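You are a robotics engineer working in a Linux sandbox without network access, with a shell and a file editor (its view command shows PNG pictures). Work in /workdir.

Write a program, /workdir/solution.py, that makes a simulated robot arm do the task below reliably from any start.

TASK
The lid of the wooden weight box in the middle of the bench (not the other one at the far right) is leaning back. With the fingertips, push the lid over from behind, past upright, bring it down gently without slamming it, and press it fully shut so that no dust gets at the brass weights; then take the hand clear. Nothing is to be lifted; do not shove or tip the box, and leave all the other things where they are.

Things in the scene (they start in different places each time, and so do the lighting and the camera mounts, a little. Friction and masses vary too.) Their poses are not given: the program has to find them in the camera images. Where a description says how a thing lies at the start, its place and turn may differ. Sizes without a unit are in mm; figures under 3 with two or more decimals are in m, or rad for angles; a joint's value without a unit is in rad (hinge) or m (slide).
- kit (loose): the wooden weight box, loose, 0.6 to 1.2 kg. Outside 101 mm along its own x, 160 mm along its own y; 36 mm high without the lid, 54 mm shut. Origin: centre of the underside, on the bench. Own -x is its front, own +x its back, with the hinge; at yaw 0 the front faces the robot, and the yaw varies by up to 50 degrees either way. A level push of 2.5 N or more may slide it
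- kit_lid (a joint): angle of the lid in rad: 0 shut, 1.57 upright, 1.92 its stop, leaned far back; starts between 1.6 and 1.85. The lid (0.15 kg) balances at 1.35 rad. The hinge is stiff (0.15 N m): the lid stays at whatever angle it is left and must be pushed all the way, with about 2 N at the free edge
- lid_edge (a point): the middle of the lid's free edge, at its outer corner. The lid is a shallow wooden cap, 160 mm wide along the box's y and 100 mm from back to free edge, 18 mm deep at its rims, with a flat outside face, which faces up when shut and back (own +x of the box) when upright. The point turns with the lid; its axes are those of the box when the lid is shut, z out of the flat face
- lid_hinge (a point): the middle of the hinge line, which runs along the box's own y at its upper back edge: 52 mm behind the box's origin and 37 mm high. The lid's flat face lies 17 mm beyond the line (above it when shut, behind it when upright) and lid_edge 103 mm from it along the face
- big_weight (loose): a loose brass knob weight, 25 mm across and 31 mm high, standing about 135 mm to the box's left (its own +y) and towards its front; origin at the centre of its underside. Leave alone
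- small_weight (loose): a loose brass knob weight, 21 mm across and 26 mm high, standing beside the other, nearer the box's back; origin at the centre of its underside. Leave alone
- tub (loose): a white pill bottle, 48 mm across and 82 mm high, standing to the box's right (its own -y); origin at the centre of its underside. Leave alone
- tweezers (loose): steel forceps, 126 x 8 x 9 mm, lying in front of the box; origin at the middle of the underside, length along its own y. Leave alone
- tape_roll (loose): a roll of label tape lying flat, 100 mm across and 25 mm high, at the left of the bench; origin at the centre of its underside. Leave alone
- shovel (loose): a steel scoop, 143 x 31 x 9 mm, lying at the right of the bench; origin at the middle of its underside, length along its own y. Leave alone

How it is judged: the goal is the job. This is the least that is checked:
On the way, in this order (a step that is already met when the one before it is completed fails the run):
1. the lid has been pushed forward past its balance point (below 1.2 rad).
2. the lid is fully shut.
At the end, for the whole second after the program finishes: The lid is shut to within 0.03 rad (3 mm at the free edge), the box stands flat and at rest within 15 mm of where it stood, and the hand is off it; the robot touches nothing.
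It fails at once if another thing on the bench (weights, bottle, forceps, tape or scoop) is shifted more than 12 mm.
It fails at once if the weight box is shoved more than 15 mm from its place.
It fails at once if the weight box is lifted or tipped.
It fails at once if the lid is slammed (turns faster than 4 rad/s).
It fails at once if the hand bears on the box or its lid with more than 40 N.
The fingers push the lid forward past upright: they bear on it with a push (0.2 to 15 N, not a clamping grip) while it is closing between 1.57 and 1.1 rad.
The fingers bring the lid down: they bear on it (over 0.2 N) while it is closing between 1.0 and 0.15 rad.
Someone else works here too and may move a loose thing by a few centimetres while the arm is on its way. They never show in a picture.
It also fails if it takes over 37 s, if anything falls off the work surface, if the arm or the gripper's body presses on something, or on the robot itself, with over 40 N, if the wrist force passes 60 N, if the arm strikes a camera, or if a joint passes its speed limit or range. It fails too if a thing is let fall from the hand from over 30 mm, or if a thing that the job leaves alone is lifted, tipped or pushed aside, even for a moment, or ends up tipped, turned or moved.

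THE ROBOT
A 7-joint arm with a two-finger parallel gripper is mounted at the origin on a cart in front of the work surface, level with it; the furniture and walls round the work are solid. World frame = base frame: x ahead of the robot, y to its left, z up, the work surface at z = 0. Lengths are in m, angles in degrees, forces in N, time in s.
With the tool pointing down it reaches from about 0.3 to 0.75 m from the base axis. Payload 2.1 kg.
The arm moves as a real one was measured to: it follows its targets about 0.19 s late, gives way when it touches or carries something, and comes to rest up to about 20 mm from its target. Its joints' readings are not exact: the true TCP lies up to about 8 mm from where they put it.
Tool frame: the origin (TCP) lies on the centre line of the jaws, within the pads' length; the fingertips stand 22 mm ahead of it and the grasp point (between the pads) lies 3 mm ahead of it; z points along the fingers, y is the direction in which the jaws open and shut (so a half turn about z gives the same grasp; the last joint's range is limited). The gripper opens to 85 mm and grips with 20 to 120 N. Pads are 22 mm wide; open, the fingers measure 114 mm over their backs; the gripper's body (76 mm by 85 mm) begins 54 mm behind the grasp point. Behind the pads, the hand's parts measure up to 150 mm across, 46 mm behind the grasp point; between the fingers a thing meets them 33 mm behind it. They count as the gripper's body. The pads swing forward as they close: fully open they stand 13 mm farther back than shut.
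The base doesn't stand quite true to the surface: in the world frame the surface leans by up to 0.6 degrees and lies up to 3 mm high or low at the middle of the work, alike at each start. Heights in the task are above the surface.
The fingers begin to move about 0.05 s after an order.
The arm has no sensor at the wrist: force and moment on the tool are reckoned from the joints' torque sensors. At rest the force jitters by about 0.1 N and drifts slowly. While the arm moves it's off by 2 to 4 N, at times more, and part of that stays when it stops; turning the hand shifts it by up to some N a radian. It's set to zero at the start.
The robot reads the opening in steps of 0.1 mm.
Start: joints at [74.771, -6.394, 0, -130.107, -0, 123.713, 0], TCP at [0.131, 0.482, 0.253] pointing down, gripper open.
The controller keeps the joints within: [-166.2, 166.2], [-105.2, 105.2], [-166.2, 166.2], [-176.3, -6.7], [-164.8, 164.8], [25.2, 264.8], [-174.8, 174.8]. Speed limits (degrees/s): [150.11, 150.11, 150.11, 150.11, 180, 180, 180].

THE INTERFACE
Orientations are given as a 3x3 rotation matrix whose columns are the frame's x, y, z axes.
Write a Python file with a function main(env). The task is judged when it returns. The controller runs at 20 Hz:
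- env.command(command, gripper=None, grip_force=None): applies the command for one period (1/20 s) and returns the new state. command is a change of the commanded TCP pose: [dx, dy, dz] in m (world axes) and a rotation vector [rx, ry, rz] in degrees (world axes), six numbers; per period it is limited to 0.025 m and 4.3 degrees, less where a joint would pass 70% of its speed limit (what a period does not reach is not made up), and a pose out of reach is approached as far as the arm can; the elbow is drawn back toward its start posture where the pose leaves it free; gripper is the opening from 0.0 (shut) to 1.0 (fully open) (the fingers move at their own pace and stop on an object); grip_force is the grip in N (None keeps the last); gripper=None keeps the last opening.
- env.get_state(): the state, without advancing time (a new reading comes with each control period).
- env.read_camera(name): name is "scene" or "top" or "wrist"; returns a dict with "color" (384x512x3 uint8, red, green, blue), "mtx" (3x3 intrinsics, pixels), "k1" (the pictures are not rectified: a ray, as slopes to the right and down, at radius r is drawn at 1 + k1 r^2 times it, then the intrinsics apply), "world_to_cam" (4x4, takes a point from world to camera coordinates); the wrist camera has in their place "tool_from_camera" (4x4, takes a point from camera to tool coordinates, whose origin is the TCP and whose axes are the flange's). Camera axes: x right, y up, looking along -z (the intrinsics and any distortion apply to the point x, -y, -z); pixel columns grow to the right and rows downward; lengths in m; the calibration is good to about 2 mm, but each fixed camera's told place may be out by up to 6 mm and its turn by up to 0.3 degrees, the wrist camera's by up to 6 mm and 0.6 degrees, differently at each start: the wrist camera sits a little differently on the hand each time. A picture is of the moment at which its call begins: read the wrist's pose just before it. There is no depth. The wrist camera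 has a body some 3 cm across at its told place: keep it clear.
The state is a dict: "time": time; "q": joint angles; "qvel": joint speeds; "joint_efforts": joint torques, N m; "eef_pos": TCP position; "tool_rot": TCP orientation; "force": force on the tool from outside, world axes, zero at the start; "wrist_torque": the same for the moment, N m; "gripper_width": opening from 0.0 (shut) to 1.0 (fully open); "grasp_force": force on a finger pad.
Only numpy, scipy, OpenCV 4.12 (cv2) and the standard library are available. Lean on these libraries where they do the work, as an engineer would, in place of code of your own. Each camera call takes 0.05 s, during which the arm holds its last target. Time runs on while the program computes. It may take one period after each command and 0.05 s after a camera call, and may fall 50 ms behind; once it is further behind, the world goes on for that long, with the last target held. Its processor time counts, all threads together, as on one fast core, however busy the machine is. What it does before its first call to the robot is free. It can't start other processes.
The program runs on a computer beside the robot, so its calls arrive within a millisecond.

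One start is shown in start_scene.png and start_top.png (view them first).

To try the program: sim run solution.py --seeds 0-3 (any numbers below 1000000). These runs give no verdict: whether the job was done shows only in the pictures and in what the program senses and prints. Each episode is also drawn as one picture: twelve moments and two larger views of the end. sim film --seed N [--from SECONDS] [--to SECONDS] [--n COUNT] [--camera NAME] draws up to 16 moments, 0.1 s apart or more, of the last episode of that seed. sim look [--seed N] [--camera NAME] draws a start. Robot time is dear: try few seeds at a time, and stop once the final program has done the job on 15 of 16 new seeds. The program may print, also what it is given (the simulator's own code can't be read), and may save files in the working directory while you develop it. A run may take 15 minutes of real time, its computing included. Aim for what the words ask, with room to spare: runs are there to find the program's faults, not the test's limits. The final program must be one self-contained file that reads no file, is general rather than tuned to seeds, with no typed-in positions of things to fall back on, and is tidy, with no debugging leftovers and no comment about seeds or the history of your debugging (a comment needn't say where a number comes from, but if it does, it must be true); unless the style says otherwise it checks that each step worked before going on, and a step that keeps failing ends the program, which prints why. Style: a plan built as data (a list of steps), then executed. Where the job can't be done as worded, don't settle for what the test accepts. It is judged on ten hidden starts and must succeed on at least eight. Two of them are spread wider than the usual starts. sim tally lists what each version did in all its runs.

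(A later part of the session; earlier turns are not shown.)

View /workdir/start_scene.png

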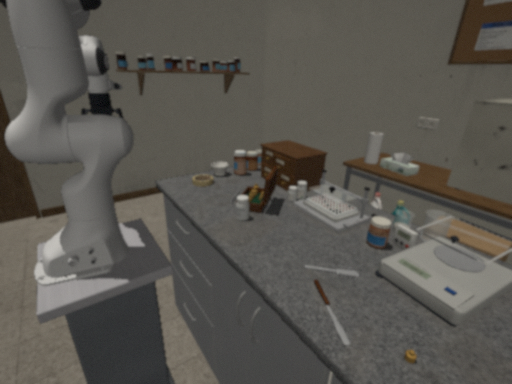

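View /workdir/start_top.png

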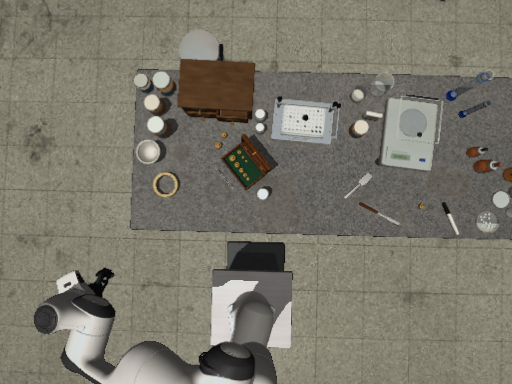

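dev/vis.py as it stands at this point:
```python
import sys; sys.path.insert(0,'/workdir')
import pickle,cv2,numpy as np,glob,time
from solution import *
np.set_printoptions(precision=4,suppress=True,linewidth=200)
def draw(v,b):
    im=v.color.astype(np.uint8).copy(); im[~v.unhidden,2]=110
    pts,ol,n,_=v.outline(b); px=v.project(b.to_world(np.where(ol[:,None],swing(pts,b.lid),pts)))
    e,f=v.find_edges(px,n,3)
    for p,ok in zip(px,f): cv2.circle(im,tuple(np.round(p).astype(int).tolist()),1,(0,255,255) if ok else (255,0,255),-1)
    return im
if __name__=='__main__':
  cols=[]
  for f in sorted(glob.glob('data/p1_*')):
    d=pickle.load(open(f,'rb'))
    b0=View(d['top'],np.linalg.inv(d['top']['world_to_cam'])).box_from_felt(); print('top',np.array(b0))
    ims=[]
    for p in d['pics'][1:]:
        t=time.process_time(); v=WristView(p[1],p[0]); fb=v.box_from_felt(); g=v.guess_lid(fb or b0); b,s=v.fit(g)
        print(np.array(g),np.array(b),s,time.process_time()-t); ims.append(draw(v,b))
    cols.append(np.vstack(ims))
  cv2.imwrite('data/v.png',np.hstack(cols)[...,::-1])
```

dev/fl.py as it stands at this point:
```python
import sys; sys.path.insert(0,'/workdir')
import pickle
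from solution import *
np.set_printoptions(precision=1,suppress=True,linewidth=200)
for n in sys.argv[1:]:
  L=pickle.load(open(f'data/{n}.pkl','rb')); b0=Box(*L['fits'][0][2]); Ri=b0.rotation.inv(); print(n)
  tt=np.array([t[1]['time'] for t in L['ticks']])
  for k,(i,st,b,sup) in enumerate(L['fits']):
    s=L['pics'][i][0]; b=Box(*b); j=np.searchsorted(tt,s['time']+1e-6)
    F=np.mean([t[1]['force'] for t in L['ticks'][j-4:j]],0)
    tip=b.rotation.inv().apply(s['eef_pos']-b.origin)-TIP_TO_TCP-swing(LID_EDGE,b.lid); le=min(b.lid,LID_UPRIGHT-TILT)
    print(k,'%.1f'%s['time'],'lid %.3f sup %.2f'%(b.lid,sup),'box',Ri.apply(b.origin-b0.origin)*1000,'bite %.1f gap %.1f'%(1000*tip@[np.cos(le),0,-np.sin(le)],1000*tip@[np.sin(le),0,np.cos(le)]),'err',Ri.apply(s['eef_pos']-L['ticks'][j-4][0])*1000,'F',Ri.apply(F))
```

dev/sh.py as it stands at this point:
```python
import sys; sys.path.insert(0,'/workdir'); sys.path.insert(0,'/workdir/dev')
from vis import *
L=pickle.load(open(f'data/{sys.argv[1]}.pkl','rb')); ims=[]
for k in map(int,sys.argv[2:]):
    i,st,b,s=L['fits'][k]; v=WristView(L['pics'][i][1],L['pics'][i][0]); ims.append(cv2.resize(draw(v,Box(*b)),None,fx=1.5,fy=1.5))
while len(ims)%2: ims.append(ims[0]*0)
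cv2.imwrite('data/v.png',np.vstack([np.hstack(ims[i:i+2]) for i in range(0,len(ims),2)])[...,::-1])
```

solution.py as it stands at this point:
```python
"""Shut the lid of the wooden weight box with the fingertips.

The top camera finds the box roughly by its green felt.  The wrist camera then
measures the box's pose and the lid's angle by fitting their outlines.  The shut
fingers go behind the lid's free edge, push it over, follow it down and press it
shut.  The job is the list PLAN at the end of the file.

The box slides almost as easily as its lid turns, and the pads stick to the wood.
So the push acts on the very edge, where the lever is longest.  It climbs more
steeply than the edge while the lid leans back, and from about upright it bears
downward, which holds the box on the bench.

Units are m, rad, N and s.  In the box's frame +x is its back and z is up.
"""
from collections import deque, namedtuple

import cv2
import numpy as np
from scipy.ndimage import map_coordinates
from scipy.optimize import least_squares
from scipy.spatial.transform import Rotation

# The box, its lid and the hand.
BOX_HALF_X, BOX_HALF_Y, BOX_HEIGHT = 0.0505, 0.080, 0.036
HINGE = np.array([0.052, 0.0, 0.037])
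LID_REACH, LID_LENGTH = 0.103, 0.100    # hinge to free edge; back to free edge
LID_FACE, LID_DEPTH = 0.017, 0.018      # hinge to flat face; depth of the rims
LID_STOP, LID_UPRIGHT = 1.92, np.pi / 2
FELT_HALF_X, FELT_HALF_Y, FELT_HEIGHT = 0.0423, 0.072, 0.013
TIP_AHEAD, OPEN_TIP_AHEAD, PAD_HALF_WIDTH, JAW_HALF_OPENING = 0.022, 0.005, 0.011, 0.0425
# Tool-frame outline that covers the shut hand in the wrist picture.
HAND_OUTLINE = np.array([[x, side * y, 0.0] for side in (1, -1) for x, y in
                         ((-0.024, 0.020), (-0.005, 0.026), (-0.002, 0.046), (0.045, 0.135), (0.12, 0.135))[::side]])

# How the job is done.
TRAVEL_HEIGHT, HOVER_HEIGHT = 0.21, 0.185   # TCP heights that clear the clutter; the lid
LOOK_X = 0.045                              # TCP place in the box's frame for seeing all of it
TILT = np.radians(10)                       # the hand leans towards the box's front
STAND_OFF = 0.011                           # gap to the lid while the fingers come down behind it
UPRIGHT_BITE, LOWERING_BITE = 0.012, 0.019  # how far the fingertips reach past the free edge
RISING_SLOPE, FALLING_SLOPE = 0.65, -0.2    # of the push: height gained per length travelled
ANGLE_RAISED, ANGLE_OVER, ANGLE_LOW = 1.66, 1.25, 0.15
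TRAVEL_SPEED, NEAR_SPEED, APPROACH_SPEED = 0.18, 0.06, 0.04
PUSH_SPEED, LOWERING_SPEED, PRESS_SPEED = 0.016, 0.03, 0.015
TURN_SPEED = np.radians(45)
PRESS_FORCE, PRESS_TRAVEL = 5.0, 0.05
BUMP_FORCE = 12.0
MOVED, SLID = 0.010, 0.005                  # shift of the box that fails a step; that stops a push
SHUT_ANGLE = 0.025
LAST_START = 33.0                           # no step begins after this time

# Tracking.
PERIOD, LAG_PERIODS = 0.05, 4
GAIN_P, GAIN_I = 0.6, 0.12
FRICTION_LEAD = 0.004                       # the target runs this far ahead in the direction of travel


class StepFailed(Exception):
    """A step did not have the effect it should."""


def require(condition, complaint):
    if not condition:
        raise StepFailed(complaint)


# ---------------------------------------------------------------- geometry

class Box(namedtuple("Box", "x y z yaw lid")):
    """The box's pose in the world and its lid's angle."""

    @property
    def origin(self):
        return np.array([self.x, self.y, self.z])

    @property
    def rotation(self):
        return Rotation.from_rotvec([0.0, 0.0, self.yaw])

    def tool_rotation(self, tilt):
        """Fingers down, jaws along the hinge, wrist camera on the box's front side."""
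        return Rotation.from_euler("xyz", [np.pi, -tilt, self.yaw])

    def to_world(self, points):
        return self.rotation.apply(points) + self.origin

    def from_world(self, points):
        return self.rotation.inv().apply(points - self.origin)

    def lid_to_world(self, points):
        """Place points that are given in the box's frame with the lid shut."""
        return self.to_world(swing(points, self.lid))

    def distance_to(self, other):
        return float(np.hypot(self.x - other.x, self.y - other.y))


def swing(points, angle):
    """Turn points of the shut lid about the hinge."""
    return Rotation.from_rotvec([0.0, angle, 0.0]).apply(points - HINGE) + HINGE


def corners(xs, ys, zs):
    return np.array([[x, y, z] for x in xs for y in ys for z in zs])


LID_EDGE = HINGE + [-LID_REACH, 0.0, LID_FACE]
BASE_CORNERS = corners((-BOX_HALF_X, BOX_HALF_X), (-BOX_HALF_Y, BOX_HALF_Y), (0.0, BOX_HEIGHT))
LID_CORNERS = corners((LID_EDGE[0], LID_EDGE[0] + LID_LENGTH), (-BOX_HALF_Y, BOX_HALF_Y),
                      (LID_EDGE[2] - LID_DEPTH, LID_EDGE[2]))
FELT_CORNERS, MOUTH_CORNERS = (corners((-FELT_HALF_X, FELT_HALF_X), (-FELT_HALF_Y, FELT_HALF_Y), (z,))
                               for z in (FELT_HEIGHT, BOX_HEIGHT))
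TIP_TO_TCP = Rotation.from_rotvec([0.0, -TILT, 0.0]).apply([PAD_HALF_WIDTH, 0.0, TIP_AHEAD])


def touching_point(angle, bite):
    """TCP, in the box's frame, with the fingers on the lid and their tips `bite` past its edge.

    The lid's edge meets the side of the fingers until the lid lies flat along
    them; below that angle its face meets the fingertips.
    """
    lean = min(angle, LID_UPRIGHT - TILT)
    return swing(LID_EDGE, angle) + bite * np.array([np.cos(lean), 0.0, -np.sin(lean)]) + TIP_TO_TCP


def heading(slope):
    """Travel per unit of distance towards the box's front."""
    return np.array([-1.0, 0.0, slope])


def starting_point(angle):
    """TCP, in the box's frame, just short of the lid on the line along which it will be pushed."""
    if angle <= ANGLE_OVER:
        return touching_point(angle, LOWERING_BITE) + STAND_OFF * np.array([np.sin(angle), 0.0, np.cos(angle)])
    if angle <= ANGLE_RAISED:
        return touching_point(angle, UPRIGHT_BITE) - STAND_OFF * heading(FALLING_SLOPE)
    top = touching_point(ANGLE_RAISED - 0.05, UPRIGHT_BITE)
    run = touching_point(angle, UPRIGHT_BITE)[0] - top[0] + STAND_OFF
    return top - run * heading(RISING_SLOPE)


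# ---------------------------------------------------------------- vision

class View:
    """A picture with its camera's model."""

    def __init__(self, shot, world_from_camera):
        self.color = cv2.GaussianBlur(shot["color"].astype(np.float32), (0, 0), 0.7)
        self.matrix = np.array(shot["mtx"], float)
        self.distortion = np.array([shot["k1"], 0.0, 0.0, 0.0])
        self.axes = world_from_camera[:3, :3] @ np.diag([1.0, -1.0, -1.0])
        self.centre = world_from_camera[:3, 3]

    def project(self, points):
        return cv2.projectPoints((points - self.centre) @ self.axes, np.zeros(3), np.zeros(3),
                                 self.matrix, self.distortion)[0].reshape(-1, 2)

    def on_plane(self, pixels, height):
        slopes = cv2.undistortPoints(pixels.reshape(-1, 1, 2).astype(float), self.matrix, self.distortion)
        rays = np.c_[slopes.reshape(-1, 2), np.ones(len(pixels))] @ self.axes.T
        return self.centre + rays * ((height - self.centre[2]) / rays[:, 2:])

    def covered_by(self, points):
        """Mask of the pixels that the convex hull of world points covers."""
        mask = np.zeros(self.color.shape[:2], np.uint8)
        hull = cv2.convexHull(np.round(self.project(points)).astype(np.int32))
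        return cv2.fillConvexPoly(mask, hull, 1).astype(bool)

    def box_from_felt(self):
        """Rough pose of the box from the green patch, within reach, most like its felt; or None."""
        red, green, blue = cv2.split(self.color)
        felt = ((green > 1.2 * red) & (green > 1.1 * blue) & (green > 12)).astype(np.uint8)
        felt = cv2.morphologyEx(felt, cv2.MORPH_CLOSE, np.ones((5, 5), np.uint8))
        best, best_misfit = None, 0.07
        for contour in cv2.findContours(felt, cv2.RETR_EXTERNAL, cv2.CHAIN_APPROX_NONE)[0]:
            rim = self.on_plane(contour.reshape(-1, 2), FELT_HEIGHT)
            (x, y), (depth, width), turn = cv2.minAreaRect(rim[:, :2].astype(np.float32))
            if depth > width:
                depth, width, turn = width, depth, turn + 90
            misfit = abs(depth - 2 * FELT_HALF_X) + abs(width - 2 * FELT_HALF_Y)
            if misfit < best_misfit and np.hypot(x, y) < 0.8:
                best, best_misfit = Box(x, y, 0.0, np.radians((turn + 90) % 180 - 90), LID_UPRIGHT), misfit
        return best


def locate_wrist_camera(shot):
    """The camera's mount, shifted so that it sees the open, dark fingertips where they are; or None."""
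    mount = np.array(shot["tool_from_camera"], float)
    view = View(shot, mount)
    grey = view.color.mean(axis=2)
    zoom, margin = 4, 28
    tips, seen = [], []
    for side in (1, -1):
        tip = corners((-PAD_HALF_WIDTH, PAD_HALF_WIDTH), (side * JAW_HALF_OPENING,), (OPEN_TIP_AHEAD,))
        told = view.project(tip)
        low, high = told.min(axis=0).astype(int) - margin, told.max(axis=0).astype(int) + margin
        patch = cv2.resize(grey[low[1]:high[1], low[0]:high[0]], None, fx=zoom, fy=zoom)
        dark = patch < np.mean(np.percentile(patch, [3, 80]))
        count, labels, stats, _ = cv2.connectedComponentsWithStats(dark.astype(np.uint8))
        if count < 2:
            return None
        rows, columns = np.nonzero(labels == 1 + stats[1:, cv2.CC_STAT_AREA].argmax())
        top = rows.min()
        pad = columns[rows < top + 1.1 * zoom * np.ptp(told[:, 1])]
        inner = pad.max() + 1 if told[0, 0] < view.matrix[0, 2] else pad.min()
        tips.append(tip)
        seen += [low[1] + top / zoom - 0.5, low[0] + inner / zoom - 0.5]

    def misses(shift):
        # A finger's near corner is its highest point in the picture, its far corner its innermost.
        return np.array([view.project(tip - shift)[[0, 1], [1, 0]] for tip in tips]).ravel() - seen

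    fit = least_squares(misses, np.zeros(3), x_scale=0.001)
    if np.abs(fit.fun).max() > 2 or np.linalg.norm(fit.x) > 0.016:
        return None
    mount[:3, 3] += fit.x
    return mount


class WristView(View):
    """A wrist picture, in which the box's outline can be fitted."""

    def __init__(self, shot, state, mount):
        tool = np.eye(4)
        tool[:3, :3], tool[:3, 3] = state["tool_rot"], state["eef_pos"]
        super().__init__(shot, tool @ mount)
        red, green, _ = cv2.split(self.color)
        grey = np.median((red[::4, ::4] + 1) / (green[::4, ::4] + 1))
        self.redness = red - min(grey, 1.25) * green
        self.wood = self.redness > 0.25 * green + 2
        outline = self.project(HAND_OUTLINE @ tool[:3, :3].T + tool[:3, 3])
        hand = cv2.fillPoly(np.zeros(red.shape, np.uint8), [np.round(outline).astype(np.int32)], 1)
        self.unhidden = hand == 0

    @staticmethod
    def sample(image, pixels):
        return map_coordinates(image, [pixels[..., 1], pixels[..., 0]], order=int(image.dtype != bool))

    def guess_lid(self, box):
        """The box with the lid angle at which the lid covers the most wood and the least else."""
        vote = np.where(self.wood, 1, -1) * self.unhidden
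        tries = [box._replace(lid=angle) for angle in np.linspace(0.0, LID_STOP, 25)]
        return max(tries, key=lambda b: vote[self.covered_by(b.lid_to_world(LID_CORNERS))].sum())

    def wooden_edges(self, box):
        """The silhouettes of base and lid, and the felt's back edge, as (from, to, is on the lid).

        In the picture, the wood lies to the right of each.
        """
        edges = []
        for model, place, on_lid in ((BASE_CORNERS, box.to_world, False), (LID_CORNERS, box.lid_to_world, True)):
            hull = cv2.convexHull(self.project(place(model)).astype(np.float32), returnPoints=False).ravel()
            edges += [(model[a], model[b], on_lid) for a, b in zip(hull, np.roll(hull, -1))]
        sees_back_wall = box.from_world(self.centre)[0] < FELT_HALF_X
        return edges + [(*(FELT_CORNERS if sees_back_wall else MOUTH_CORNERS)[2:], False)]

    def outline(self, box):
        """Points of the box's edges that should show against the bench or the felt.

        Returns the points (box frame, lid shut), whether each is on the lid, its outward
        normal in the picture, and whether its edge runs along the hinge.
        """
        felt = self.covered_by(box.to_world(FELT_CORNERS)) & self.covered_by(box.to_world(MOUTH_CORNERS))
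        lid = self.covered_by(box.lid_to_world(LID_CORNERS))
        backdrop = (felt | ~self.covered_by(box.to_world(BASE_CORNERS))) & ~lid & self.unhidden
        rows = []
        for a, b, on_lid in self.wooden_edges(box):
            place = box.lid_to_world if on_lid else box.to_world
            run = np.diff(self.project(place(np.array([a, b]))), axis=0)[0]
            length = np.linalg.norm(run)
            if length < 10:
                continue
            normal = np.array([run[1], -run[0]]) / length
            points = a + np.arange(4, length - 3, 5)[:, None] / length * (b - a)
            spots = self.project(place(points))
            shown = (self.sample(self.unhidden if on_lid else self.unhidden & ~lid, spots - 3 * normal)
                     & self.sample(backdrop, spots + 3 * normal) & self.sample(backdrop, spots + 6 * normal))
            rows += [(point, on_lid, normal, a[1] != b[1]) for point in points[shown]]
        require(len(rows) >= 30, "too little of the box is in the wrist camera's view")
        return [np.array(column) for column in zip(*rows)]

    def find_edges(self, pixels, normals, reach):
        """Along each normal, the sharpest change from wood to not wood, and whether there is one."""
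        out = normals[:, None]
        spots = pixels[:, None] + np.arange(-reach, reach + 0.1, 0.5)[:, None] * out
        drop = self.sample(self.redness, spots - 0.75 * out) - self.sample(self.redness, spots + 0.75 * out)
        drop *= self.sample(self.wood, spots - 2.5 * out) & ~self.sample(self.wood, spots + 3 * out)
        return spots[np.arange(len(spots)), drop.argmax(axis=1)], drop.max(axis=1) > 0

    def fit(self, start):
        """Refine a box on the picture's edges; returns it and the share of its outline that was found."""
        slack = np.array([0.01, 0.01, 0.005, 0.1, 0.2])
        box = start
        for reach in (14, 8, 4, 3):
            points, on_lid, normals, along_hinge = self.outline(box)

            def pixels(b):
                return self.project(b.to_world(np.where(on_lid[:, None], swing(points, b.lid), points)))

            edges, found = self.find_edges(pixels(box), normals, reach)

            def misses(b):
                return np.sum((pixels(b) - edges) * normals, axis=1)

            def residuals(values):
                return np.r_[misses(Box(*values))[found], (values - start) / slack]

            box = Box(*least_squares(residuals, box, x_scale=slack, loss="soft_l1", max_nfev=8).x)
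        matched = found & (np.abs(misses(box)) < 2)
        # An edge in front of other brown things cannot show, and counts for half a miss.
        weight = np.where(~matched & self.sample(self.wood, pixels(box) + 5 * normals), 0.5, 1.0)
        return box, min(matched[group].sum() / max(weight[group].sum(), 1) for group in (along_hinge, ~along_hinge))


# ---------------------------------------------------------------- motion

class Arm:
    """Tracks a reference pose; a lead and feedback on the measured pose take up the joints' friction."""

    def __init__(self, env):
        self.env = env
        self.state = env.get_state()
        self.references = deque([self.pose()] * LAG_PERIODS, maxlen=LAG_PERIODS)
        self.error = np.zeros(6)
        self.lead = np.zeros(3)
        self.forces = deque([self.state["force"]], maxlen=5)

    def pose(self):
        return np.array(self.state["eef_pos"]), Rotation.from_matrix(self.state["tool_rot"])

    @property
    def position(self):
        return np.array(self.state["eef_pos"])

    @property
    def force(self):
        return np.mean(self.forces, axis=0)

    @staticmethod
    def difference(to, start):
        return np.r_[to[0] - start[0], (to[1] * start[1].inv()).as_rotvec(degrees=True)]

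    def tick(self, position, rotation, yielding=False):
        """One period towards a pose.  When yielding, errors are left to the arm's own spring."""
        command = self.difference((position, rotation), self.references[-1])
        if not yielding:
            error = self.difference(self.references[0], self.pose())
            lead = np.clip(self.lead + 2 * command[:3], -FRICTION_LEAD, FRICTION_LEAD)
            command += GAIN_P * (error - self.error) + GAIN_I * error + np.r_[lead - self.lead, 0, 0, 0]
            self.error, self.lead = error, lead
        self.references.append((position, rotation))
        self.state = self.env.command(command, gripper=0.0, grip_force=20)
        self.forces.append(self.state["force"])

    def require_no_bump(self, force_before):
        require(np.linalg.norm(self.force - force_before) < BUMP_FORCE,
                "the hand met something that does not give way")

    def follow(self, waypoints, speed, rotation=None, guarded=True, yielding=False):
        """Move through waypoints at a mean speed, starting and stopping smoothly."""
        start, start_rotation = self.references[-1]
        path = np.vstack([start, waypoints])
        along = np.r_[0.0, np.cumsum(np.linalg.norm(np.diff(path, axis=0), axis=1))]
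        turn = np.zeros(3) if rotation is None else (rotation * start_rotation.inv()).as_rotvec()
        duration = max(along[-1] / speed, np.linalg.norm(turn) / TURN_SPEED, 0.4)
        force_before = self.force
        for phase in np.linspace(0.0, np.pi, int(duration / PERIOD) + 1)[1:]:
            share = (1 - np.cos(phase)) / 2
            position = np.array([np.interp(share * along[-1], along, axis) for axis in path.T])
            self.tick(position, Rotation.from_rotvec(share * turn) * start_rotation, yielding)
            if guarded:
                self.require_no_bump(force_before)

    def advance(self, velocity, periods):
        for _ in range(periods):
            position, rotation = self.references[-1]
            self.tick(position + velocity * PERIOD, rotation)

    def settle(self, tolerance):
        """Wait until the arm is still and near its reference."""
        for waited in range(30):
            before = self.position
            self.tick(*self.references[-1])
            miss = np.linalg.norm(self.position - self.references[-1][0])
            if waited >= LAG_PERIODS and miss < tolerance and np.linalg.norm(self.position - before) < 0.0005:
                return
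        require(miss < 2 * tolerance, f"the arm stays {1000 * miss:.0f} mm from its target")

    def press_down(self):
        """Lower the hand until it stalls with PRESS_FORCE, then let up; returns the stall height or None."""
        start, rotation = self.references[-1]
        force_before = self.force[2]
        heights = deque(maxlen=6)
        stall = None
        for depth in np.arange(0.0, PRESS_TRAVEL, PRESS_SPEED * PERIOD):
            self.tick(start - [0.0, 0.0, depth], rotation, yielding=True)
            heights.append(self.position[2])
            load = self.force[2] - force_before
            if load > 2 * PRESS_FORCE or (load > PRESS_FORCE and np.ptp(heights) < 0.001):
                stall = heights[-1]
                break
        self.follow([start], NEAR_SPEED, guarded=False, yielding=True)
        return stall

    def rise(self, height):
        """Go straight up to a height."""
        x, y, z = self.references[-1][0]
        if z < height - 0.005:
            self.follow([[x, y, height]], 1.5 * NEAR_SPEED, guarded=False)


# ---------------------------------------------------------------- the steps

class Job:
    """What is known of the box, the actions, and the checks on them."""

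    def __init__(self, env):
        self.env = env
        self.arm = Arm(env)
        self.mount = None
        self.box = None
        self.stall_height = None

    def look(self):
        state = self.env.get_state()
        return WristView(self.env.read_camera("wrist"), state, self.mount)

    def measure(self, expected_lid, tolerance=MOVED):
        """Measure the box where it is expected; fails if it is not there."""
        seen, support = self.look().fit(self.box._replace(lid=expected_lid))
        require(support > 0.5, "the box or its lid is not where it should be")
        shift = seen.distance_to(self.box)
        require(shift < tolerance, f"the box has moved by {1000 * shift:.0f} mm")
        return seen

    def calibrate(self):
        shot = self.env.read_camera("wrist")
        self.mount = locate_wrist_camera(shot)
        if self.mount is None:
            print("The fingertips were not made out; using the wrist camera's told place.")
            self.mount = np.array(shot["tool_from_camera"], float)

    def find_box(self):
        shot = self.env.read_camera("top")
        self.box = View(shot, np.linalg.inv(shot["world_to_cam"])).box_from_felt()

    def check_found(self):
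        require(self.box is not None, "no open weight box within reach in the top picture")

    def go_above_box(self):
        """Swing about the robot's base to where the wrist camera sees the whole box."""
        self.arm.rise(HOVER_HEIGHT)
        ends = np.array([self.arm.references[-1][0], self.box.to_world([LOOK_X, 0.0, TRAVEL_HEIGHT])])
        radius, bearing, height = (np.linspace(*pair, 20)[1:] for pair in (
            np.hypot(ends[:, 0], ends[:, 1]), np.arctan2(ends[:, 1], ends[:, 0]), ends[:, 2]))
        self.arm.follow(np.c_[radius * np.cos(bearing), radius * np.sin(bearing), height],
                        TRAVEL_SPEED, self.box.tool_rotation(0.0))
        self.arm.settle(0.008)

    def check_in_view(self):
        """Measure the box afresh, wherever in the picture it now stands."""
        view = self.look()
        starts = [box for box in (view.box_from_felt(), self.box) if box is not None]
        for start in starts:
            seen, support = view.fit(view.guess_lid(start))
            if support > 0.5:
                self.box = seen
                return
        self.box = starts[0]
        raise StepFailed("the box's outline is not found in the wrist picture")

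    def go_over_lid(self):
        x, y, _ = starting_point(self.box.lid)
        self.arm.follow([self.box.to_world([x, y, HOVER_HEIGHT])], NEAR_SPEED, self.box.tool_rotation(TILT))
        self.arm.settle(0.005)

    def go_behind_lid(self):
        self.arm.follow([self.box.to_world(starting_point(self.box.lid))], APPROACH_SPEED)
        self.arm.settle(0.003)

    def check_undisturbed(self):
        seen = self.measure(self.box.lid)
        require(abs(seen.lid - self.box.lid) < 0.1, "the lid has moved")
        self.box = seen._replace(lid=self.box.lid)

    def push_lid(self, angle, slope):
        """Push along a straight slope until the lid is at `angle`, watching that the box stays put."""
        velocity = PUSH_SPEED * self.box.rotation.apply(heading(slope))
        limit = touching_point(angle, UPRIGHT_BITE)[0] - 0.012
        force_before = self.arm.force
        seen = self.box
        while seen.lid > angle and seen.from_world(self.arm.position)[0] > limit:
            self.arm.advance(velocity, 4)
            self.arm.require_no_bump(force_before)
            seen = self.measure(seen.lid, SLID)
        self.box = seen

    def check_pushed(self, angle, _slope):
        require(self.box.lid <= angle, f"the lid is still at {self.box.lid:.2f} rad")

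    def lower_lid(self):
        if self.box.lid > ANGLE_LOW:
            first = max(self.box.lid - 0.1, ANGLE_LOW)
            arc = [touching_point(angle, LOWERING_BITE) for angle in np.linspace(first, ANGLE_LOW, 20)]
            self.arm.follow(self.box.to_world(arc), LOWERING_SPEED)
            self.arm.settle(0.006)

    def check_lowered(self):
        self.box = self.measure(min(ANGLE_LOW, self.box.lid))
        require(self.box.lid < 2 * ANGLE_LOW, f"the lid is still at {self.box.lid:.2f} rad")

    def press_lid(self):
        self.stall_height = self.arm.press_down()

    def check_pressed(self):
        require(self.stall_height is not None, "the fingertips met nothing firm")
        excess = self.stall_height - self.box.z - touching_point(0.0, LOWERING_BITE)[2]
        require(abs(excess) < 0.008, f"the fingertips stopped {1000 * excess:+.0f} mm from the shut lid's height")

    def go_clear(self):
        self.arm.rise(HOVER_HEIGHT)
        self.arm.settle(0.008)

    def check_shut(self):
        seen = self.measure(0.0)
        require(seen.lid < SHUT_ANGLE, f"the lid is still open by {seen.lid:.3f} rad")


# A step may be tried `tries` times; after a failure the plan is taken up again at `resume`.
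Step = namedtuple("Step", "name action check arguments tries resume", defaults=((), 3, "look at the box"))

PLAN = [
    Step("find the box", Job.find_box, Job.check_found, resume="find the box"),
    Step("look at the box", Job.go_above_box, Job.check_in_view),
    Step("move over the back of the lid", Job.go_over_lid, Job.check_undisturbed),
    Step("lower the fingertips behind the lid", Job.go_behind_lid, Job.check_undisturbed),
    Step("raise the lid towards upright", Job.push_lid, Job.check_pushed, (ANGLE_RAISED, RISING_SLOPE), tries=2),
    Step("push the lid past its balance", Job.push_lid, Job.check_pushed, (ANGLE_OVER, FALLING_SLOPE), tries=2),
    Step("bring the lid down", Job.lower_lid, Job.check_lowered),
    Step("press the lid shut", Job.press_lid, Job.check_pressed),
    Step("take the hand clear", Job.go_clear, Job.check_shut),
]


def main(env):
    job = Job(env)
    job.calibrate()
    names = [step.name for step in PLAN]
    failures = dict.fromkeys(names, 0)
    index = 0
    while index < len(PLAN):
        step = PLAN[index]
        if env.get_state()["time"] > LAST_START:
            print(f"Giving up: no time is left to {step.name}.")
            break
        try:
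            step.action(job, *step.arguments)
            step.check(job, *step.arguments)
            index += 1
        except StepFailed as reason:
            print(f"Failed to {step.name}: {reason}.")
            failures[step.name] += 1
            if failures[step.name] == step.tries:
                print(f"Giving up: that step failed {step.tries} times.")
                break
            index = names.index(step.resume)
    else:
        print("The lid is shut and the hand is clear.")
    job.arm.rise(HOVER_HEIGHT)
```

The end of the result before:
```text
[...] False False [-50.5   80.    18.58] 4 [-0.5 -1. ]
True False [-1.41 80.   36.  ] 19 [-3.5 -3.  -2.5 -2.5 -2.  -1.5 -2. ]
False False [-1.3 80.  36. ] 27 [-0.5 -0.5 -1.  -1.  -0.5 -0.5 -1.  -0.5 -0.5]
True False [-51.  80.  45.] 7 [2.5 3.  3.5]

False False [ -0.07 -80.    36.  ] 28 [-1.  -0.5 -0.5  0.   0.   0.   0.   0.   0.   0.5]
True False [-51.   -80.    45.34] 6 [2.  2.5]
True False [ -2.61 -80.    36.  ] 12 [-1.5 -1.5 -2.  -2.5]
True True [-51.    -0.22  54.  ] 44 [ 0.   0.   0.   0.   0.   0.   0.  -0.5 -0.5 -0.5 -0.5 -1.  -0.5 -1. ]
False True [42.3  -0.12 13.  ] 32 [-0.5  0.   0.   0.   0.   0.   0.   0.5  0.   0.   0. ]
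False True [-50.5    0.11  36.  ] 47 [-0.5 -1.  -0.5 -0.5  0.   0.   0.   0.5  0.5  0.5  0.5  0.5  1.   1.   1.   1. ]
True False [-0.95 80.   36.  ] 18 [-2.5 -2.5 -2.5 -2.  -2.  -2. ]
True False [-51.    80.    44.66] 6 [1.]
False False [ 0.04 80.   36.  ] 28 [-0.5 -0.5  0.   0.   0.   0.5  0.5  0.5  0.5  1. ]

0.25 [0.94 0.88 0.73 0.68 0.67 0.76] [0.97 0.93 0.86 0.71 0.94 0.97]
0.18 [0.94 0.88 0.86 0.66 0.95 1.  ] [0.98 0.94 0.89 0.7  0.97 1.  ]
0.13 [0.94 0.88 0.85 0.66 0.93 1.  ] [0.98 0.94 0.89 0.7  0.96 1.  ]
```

```bash
cd /workdir; python3 - <<'E'
s=open('solution.py').read()
def rep(a,b):
    global s
    assert a in s,a; s=s.replace(a,b)
rep("self.redness > 0.25 * green","self.redness > 0.17 * green")
rep("(14, 8, 4, 3)","(14, 8, 5, 4)"); rep("np.abs(misses(box)) < 2)","np.abs(misses(box)) < 3.5)")
rep("counts for half a miss","counts for less"); rep("normals), 0.5, 1.0)","normals), 0.3, 1.0)")
rep("support > 0.5","support > MIN_SUPPORT")
rep("SHUT_ANGLE = 0.025\n","MIN_SUPPORT = 0.65                          # share of a fitted outline that must show in the picture\nSHUT_ANGLE = 0.025\n")
rep('''guarded=True, yielding=False):
        """Move through waypoints at a mean speed, starting and stopping smoothly."""''','''guarded=True, yielding=False, watch=None):
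        """Move through waypoints at a mean speed, starting and stopping smoothly; call `watch` on the way."""''')
rep("for phase in np.linspace(0.0, np.pi, int(duration / PERIOD) + 1)[1:]:","for count, phase in enumerate(np.linspace(0.0, np.pi, int(duration / PERIOD) + 1)[1:], 1):")
rep('''                self.require_no_bump(force_before)

    def advance(self, velocity, periods):
        for _ in range(periods):''','''                self.require_no_bump(force_before)
            if watch and count % WATCH_PERIODS == 0:
                watch()

    def advance(self, velocity):
        for _ in range(WATCH_PERIODS):''')
rep("self.arm.advance(velocity, 4)","self.arm.advance(velocity)")
rep("PERIOD, LAG_PERIODS = 0.05, 4\n","PERIOD, LAG_PERIODS = 0.05, 4\nWATCH_PERIODS = 4                           # periods between pictures while moving near the lid\n")
rep("starting_point(self.box.lid))], APPROACH_SPEED)","starting_point(self.box.lid))], APPROACH_SPEED,\n                        watch=lambda: self.measure(self.box.lid))")
rep("TIP_AHEAD, OPEN_TIP_AHEAD, PAD_HALF_WIDTH, JAW_HALF_OPENING = 0.022, 0.005, 0.011, 0.0425\n","TIP_AHEAD, PAD_HALF_WIDTH, JAW_HALF_OPENING = 0.022, 0.011, 0.0425\nOPEN_TIP_AHEAD = 0.005                  # where the open pads are seen to end\n")
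open('solution.py','w').write(s)
E
cat > dev/off4.py <<'E'
import sys; sys.path.insert(0,'/workdir'); sys.path.insert(0,'/workdir/dev')
from vis import *
np.set_printoptions(precision=2); rng=np.random.default_rng(0); true=[];fa=[];re=[]
for f in sorted(glob.glob('data/s_*')):
    L=pickle.load(open(f,'rb')); S=[]
    for k in(0,1,2,-3,-2,-1):
        i,st,b,s=L['fits'][k]; v=WristView(L['pics'][i][1],L['pics'][i][0],L['mount']); b,s=v.fit(Box(*st)); S.append(s)
        if k in(1,2):
            for _ in range(14):
                a=rng.uniform(0,6.28); r=rng.uniform(.015,.05); p=b._replace(x=b.x+r*np.cos(a),y=b.y+r*np.sin(a),yaw=b.yaw+rng.normal()*.08)
                try: q,s=v.fit(p)
                except StepFailed: continue
                if q.distance_to(p)<MOVED and abs(q.lid-p.lid)<0.1: fa.append(s)
                else: fa.append(0)
    true.append(S)
print(np.min(true,0),np.mean(true,0)); print(len(fa),np.sort(fa)[-8:])
E
python3 dev/off4.py
```

```text
[1.   0.95 0.92 0.93 0.96 1.  ] [1.   0.97 0.95 0.97 0.98 1.  ]
196 [0.27 0.28 0.3  0.3  0.31 0.39 0.43 0.51]
```

```bash
cd /workdir; python3 - <<'E'
s=open('solution.py').read()
def rep(a,b):
    global s
    assert a in s,a; s=s.replace(a,b)
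rep('''        shot = self.env.read_camera("wrist")
        self.mount = locate_wrist_camera(shot)
        if self.mount is None:
            print("The fingertips were not made out; using the wrist camera's told place.")
            self.mount = np.array(shot["tool_from_camera"], float)
''','''        self.mount = locate_wrist_camera(self.env.read_camera("wrist"))

    def check_calibrated(self):
        """The job can be done, with less margin, from the camera's told place."""
        if self.mount is None:
            print("The fingertips were not made out; using the wrist camera's told place.")
            self.mount = np.array(self.env.read_camera("wrist")["tool_from_camera"], float)
''')
rep("    job.calibrate()\n","")
rep('PLAN = [\n','PLAN = [\n    Step("calibrate the wrist camera", Job.calibrate, Job.check_calibrated),\n')
rep("        self.box = None\n","        self.box = None\n        self.box_as_found = None\n")
rep("                self.box = seen\n                return","                self.box = self.box_as_found = seen\n                return")
rep('''        seen = self.measure(0.0)
        require(seen.lid < SHUT_ANGLE, f"the lid is still open by {seen.lid:.3f} rad")''','''        self.box = self.measure(0.0)
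        require(self.box.lid < SHUT_ANGLE, f"the lid is still open by {self.box.lid:.3f} rad")''')
rep('''print("The lid is shut and the hand is clear.")''','''print(f"The lid is shut (from {job.box_as_found.lid:.2f} to {job.box.lid:.3f} rad) and the hand is clear; "
              f"the box is {1000 * job.box.distance_to(job.box_as_found):.1f} mm from where it was last found.")''')
open('solution.py','w').write(s)
E
cat > dev/inj_tail.py <<'E'

_n={'a':0}
def _find(j):
    j.find_box(); j.box=j.box._replace(x=j.box.x-0.035,y=j.box.y+0.025)
def _behind(j):
    if not _n['a']:
        _n['a']=1; j.box=Box(*j.box.to_world([-0.025,0.015,0]),j.box.yaw,j.box.lid)
    j.go_behind_lid()
PLAN[1]=PLAN[1]._replace(action=_find); PLAN[4]=PLAN[4]._replace(action=_behind)
E
cat solution.py dev/inj_tail.py dev/tail.py > dev/inj.py; sim run dev/inj.py --seeds 25 | grep -v drawn; python3 dev/fl.py $(ls -t data | grep ^s_ | head -1 | sed s/.pkl//) | head -24
```

```text
seed 25: ran (24.05 s)
  peaks (forces smoothed over 0.04 s; joint_speed as a share of its limit): {'wrist_N': 6.96, 'joint_speed': 0.28}
  printed:
    Failed to lower the fingertips behind the lid: the box or its lid is not where it should be.
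    The lid is shut (from 1.68 to -0.005 rad) and the hand is clear; the box is 2.7 mm from where it was last found.
    s_530_-68 yaw -26 lid0 1.67 top-vs-wrist 13 cal [-5.  -5.   0.2] maxshift 39.8 end [-2.3  1.9  2.8] dyaw -0.2 lid end -0.005 minsup 0.13 stall -0.1
1 run
s_530_-68
0 4.5 lid 1.668 sup 1.00 box [0. 0. 0.] bite -63.1 gap -86.5 err [-0.2 -0.9 -0.2] F [-1.8 -0.1  3. ]
1 6.7 lid 1.675 sup 0.95 box [-3.2 -1.   1.1] bite -18.0 gap 21.4 err [ 2.5  0.5 -1.2] F [-1.3 -0.6  1. ]
2 6.9 lid 1.859 sup 0.13 box [-29.9  26.3  18.6] bite -5.3 gap 30.0 err [ 2.5  0.9 -1.3] F [-2.4 -0.1  1.8]
3 8.4 lid 1.683 sup 1.00 box [-1.4 -0.5  1.6] bite -62.7 gap -61.0 err [-1.8  0.3  2.6] F [-2.   0.1  2.1]
4 10.2 lid 1.676 sup 0.95 box [-3.2 -1.   1.2] bite -19.1 gap 22.8 err [ 3.6  0.4 -1.4] F [-2.5 -0.2  2.1]
5 10.5 lid 1.676 sup 0.95 box [-3.1 -1.   1.1] bite -19.1 gap 22.7 err [ 3.4  0.8 -1.2] F [-2.6  0.   1.4]
6 10.8 lid 1.675 sup 0.95 box [-3.1 -1.   1.2] bite -18.6 gap 22.5 err [3.5 0.8 3.3] F [-2.6  0.1  0. ]
7 11.0 lid 1.676 sup 0.95 box [-3.2 -0.8  1.4] bite -8.7 gap 18.8 err [2.  0.1 3.2] F [-2.   0.4  2.4]
8 11.2 lid 1.678 sup 0.96 box [-3.3 -0.6  1.5] bite 6.6 gap 13.7 err [ 0.3 -0.1 -0.2] F [-2.2  0.7  2.2]
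9 11.5 lid 1.679 sup 0.98 box [-3.4 -0.4  1.5] bite 15.8 gap 11.6 err [ 0.2 -0.2  1.5] F [-1.5 -0.2  2.7]
10 11.9 lid 1.680 sup 0.98 box [-3.5 -0.3  1.6] bite 25.3 gap 9.1 err [-0.3 -0.2 -0.8] F [-1.6  0.7  1.1]
11 12.2 lid 1.680 sup 0.97 box [-3.5 -0.3  1.7] bite 25.3 gap 9.2 err [ 0.6 -0.  -1.3] F [-1.9 -0.5 -0.2]
12 12.4 lid 1.681 sup 0.98 box [-3.5 -0.3  1.8] bite 23.9 gap 7.7 err [ 2.1  1.8 -2.2] F [-1.8 -0.7  1. ]
13 12.7 lid 1.681 sup 0.98 box [-3.4 -0.3  1.7] bite 15.9 gap 5.0 err [1.5 2.9 3. ] F [-1.4  0.5  1.7]
14 12.9 lid 1.682 sup 0.99 box [-3.3 -0.1  1.8] bite 15.0 gap -0.1 err [-0.4  1.4  1. ] F [-1.  -0.1  1.9]
15 13.2 lid 1.683 sup 0.99 box [-3.4 -0.1  1.8] bite 14.4 gap -1.1 err [ 1.7  1.  -0.7] F [-0.1 -0.2 -0.3]
16 13.4 lid 1.661 sup 0.99 box [-3.3 -0.1  1.7] bite 12.4 gap -1.1 err [ 2.5  0.8 -0.2] F [0.3 0.4 0.1]
17 13.7 lid 1.620 sup 0.99 box [-3.2  0.   1.5] bite 10.9 gap -1.1 err [ 1.3  0.7 -0. ] F [-0.5  0.3  1.2]
18 13.9 lid 1.587 sup 0.98 box [-3.2  0.1  1.5] bite 9.9 gap -1.1 err [1.1 0.6 0.1] F [-1.8  0.7  0.7]
19 14.2 lid 1.556 sup 0.98 box [-3.1  0.2  1.4] bite 10.1 gap -1.1 err [1.1 0.7 1.1] F [-0.8  1.5  1. ]
20 14.4 lid 1.527 sup 0.98 box [-3.9  0.3  1.9] bite 10.7 gap -0.9 err [0.8 0.7 2. ] F [-0.5  0.9  3.8]
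21 14.7 lid 1.492 sup 0.97 box [-3.9  0.4  1.8] bite 12.0 gap -0.9 err [0.6 0.4 1.7] F [-0.6  0.8  4.5]
22 14.9 lid 1.448 sup 0.97 box [-3.9  0.5  1.9] bite 16.2 gap -0.9 err [-0.  -0.5 -1.5] F [0.1 0.9 4. ]
```

```bash
cd /workdir; awk 'length>120{print FILENAME": "FNR}' solution.py; sim run solution.py --seeds 1000-1007
```

```text
seed 1000: ran (21.55 s)
  peaks (forces smoothed over 0.04 s; joint_speed as a share of its limit): {'wrist_N': 7.74, 'joint_speed': 0.14}
  printed:
    The lid is shut (from 1.86 to -0.009 rad) and the hand is clear; the box is 3.1 mm from where it was last found.
seed 1001: ran (21.55 s)
  peaks (forces smoothed over 0.04 s; joint_speed as a share of its limit): {'wrist_N': 11.28, 'joint_speed': 0.15}
  printed:
    The lid is shut (from 1.72 to 0.003 rad) and the hand is clear; the box is 0.8 mm from where it was last found.
seed 1002: ran (18.65 s)
  peaks (forces smoothed over 0.04 s; joint_speed as a share of its limit): {'wrist_N': 10.16, 'joint_speed': 0.16}
  printed:
    The lid is shut (from 1.63 to -0.020 rad) and the hand is clear; the box is 1.8 mm from where it was last found.
seed 1003: ran (21.35 s)
  peaks (forces smoothed over 0.04 s; joint_speed as a share of its limit): {'wrist_N': 8.56, 'joint_speed': 0.14}
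  printed:
    The lid is shut (from 1.87 to 0.006 rad) and the hand is clear; the box is 1.9 mm from where it was last found.
seed 1004: ran (19.8 s)
  peaks (forces smoothed over 0.04 s; joint_speed as a share of its limit): {'wrist_N': 7.2, 'joint_speed': 0.14}
  printed:
    The lid is shut (from 1.66 to -0.022 rad) and the hand is clear; the box is 2.9 mm from where it was last found.
seed 1005: ran (20.65 s)
  peaks (forces smoothed over 0.04 s; joint_speed as a share of its limit): {'wrist_N': 9.58, 'joint_speed': 0.15}
  printed:
    The lid is shut (from 1.87 to -0.008 rad) and the hand is clear; the box is 1.4 mm from where it was last found.
seed 1006: ran (18.8 s)
  peaks (forces smoothed over 0.04 s; joint_speed as a share of its limit): {'wrist_N': 7.96, 'joint_speed': 0.14}
  printed:
    The lid is shut (from 1.64 to -0.007 rad) and the hand is clear; the box is 2.8 mm from where it was last found.
seed 1007: ran (18.75 s)
  peaks (forces smoothed over 0.04 s; joint_speed as a share of its limit): {'wrist_N': 9.12, 'joint_speed': 0.13}
  printed:
    The lid is shut (from 1.65 to -0.008 rad) and the hand is clear; the box is 3.2 mm from where it was last found.
seed 1000 drawn, picture: /workdir/pics/film_28_1000.png
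seed 1001 drawn, picture: /workdir/pics/film_28_1001.png
seed 1002 drawn, picture: /workdir/pics/film_28_1002.png
seed 1003 drawn, picture: /workdir/pics/film_28_1003.png
seed 1004 drawn, picture: /workdir/pics/film_28_1004.png
seed 1005 drawn, picture: /workdir/pics/film_28_1005.png
seed 1006 drawn, picture: /workdir/pics/film_28_1006.png
seed 1007 drawn, picture: /workdir/pics/film_28_1007.png
8 run
```

```bash
cd /workdir; cat > dev/mont.py <<'E'
import sys,subprocess,glob,cv2,numpy as np
rows=[]
for s in sys.argv[1:]:
    f=cv2.imread(sorted(glob.glob(f'pics/film_*_{s}.png'))[-1]); w=f[675:,:600]; t=f[675:,600:]
    st=cv2.resize(cv2.imread(subprocess.check_output(['sim','look','--seed',s,'--camera','top'],text=True).split()[-1]),(600,450))
    c=lambda x:cv2.resize(x[110:290,160:400],(320,240),interpolation=cv2.INTER_CUBIC)
    r=np.hstack([c(st),c(t),cv2.resize(w,(320,240))]); r=(255*(r/255)**0.75).astype(np.uint8); cv2.putText(r,s,(2,16),0,0.6,(0,255,255),2); rows.append(r)
cv2.imwrite('data/v.png',np.vstack([np.hstack(rows[i:i+2]) for i in range(0,len(rows),2)]))
E
python3 dev/mont.py $(seq 1000 1007)
```

View /workdir/data/v.png

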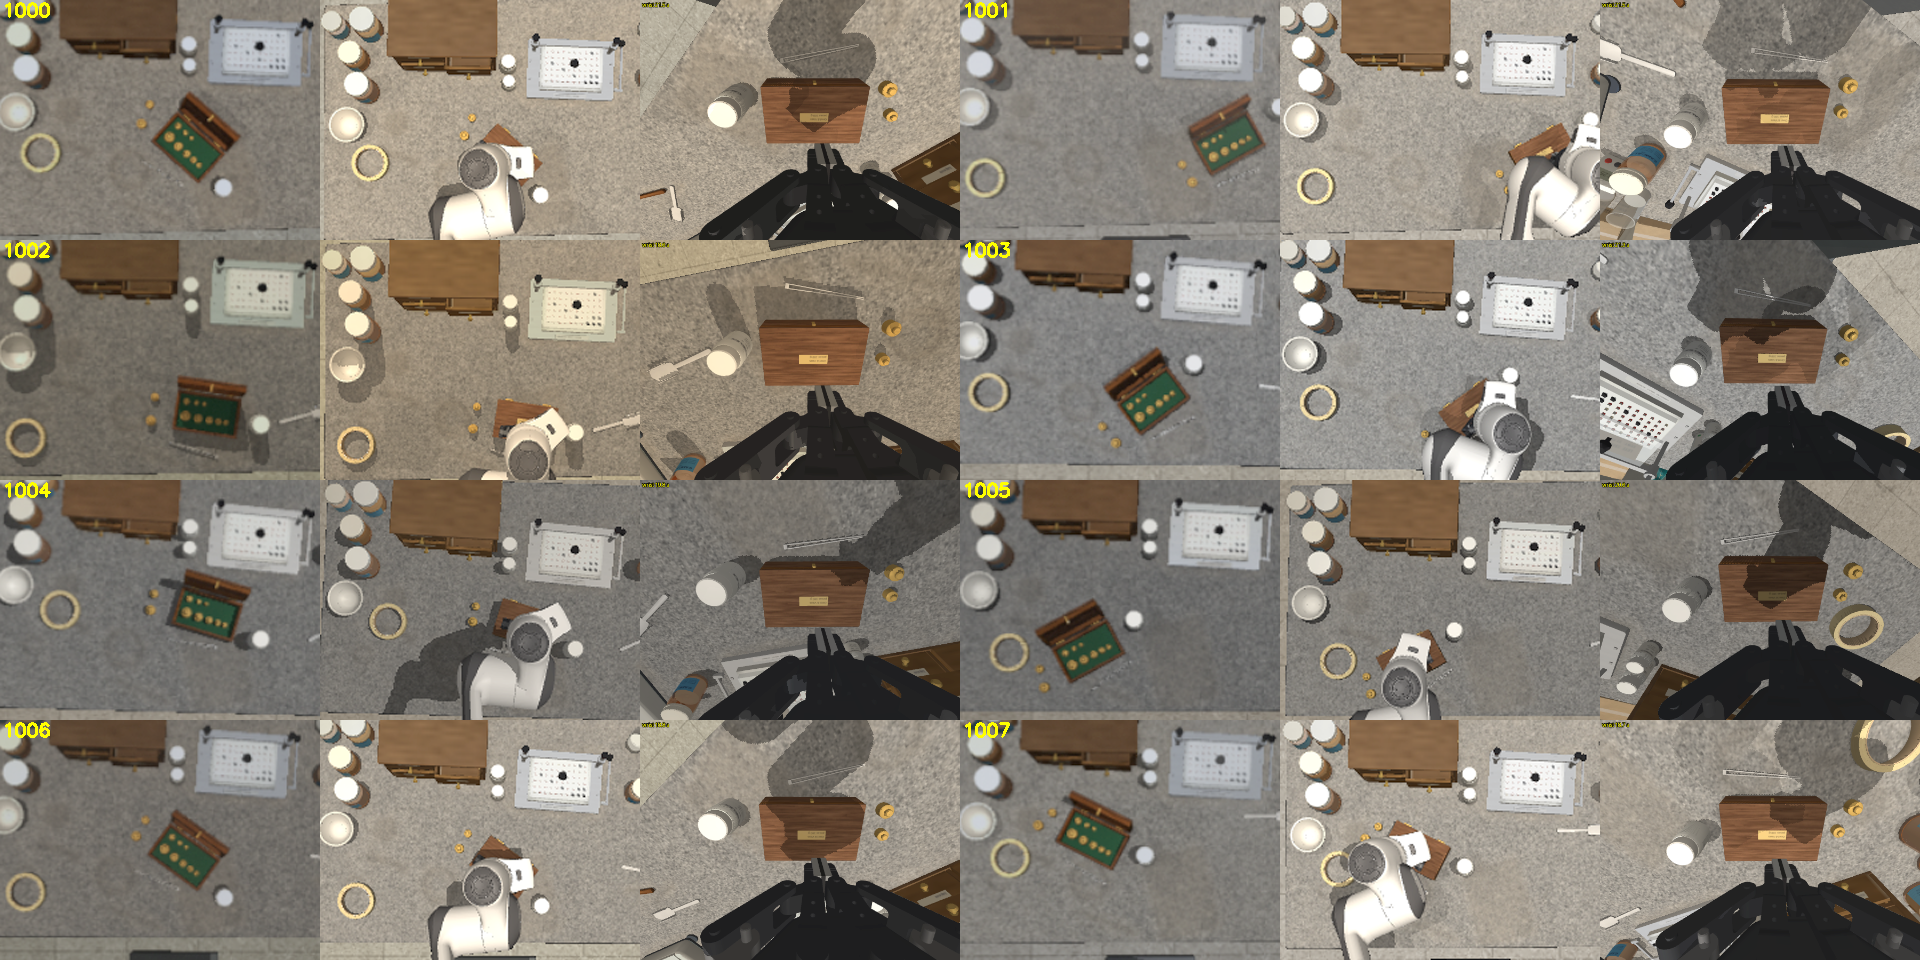

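```bash
cd /workdir; sim run solution.py --seeds 1008-1015 | grep -v drawn; python3 dev/mont.py $(seq 1008 1015); sim tally
```

View /workdir/data/v.png

```text
seed 1008: ran (18.95 s)
  peaks (forces smoothed over 0.04 s; joint_speed as a share of its limit): {'wrist_N': 10.46, 'joint_speed': 0.15}
  printed:
    The lid is shut (from 1.69 to 0.005 rad) and the hand is clear; the box is 1.1 mm from where it was last found.
seed 1009: ran (19.95 s)
  peaks (forces smoothed over 0.04 s; joint_speed as a share of its limit): {'wrist_N': 7.63, 'joint_speed': 0.14}
  printed:
    The lid is shut (from 1.74 to -0.015 rad) and the hand is clear; the box is 2.2 mm from where it was last found.
seed 1010: ran (18.2 s)
  peaks (forces smoothed over 0.04 s; joint_speed as a share of its limit): {'wrist_N': 10.06, 'joint_speed': 0.15}
  printed:
    The lid is shut (from 1.65 to 0.013 rad) and the hand is clear; the box is 0.9 mm from where it was last found.
seed 1011: ran (20.9 s)
  peaks (forces smoothed over 0.04 s; joint_speed as a share of its limit): {'wrist_N': 8.1, 'joint_speed': 0.15}
  printed:
    The lid is shut (from 1.78 to -0.009 rad) and the hand is clear; the box is 7.4 mm from where it was last found.
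seed 1012: ran (18.6 s)
  peaks (forces smoothed over 0.04 s; joint_speed as a share of its limit): {'wrist_N': 8.35, 'joint_speed': 0.14}
  printed:
    The lid is shut (from 1.67 to 0.002 rad) and the hand is clear; the box is 0.8 mm from where it was last found.
seed 1013: ran (20.5 s)
  peaks (forces smoothed over 0.04 s; joint_speed as a share of its limit): {'wrist_N': 9.64, 'joint_speed': 0.15}
  printed:
    The lid is shut (from 1.74 to -0.003 rad) and the hand is clear; the box is 3.3 mm from where it was last found.
seed 1014: ran (19.5 s)
  peaks (forces smoothed over 0.04 s; joint_speed as a share of its limit): {'wrist_N': 8.4, 'joint_speed': 0.14}
  printed:
    The lid is shut (from 1.68 to 0.001 rad) and the hand is clear; the box is 1.3 mm from where it was last found.
seed 1015: ran (20.6 s)
  peaks (forces smoothed over 0.04 s; joint_speed as a share of its limit): {'wrist_N': 8.37, 'joint_speed': 0.13}
  printed:
    The lid is shut (from 1.81 to -0.018 rad) and the hand is clear; the box is 2.8 mm from where it was last found.
8 run
version 1, dev/probe0.py: 2 runs, on seeds 0-1; peak wrist force 0 N, highest fall 0 mm, largest shift of a thing to be left alone 0 mm
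version 2, dev/probe1.py: 2 runs, on seeds 1-2; peak wrist force 1 N, highest fall 0 mm, largest shift of a thing to be left alone 0 mm
version 3, dev/logged.py: 2 runs, on seeds 2-3; peak wrist force 13 N, highest fall 0 mm, largest shift of a thing to be left alone 40 mm
version 4, dev/eA.py: 1 runs, on seeds 2; peak wrist force 4 N, highest fall 0 mm, largest shift of a thing to be left alone 30 mm
version 5, dev/eB.py: 1 runs, on seeds 2; peak wrist force 4 N, highest fall 0 mm, largest shift of a thing to be left alone 0 mm
version 6, dev/eC.py: 1 runs, on seeds 2; peak wrist force 9 N, highest fall 0 mm, largest shift of a thing to be left alone 105 mm
version 7, dev/eC.py: 1 runs, on seeds 2; peak wrist force 5 N, highest fall 0 mm, largest shift of a thing to be left alone 101 mm
version 8, dev/logged.py: 2 runs, on seeds 2-3; peak wrist force 9 N, highest fall 0 mm, largest shift of a thing to be left alone 2 mm
version 9, dev/worst.py: 1 runs, on seeds 2; peak wrist force 9 N, highest fall 0 mm, largest shift of a thing to be left alone 6 mm
version 10, dev/logged.py: 6 runs, on seeds 1,13,17,23,28,37; peak wrist force 13 N, highest fall 0 mm, largest shift of a thing to be left alone 5 mm
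version 11, dev/inj.py: 1 runs, on seeds 25; peak wrist force 7 N, highest fall 0 mm, largest shift of a thing to be left alone 0 mm
version 12, solution.py as it stands: 16 runs, on seeds 1000-1015; peak wrist force 11 N, highest fall 0 mm, largest shift of a thing to be left alone 6 mm
```

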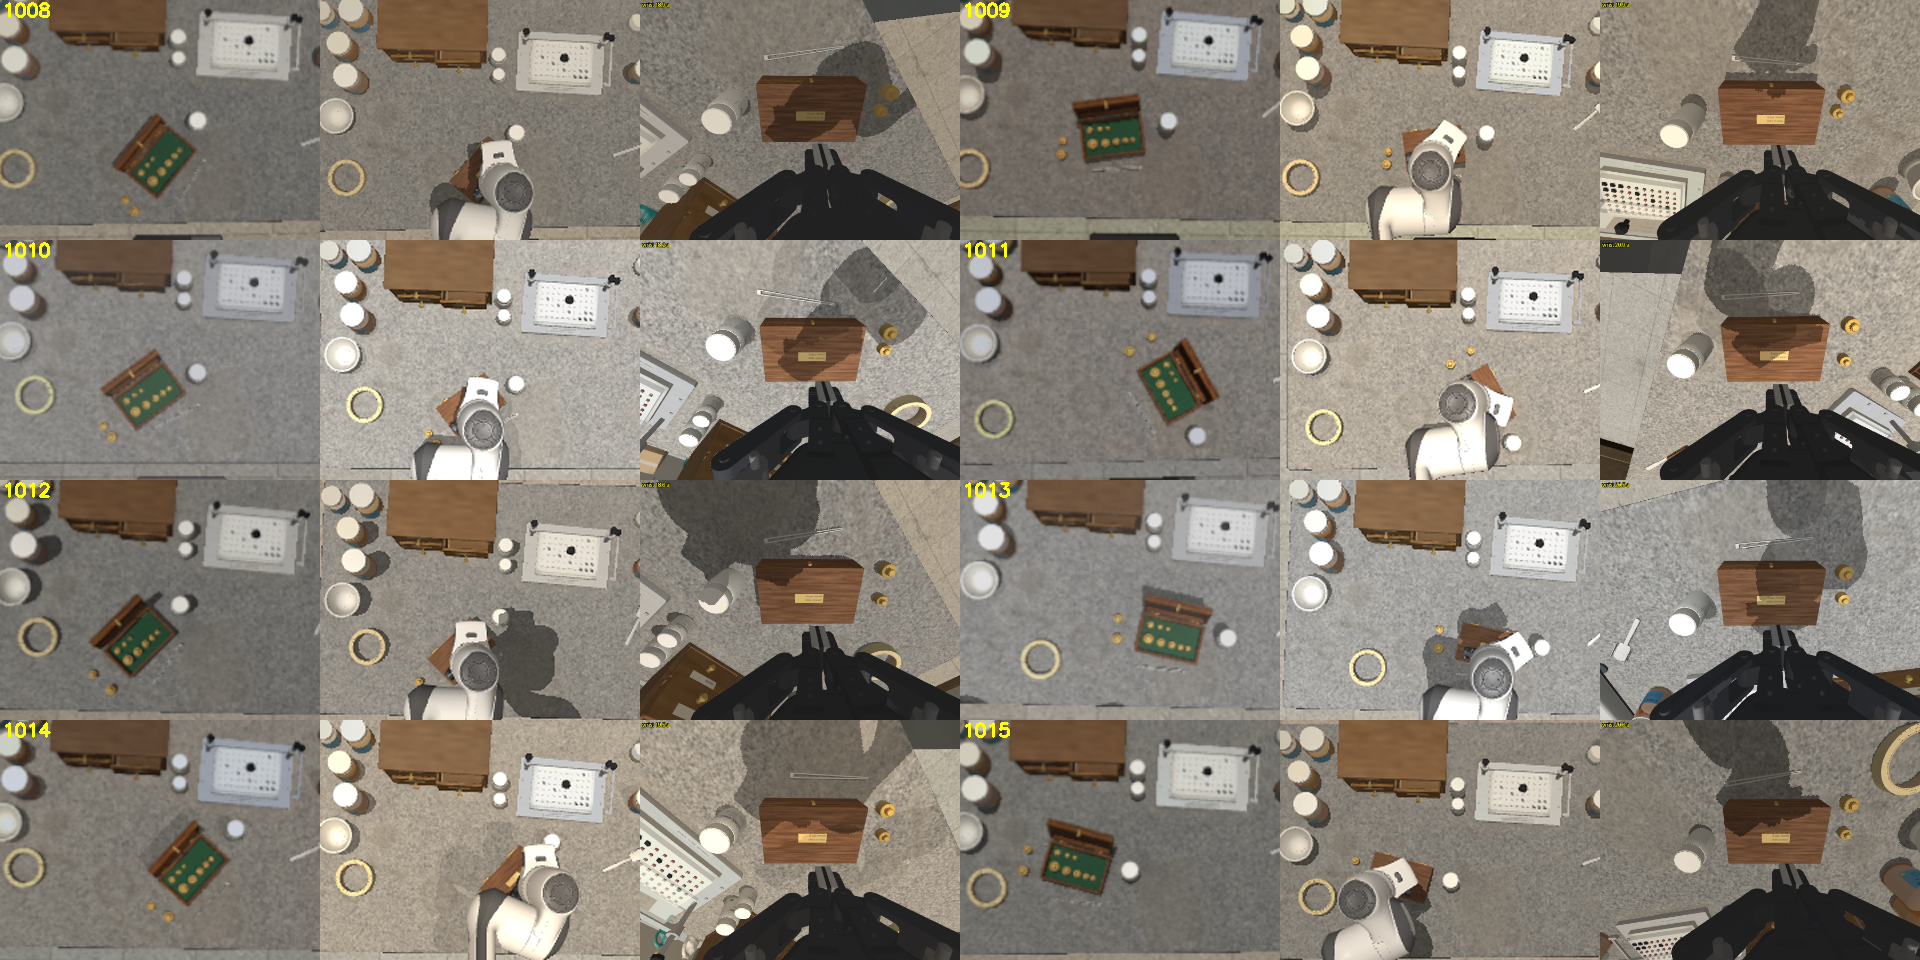

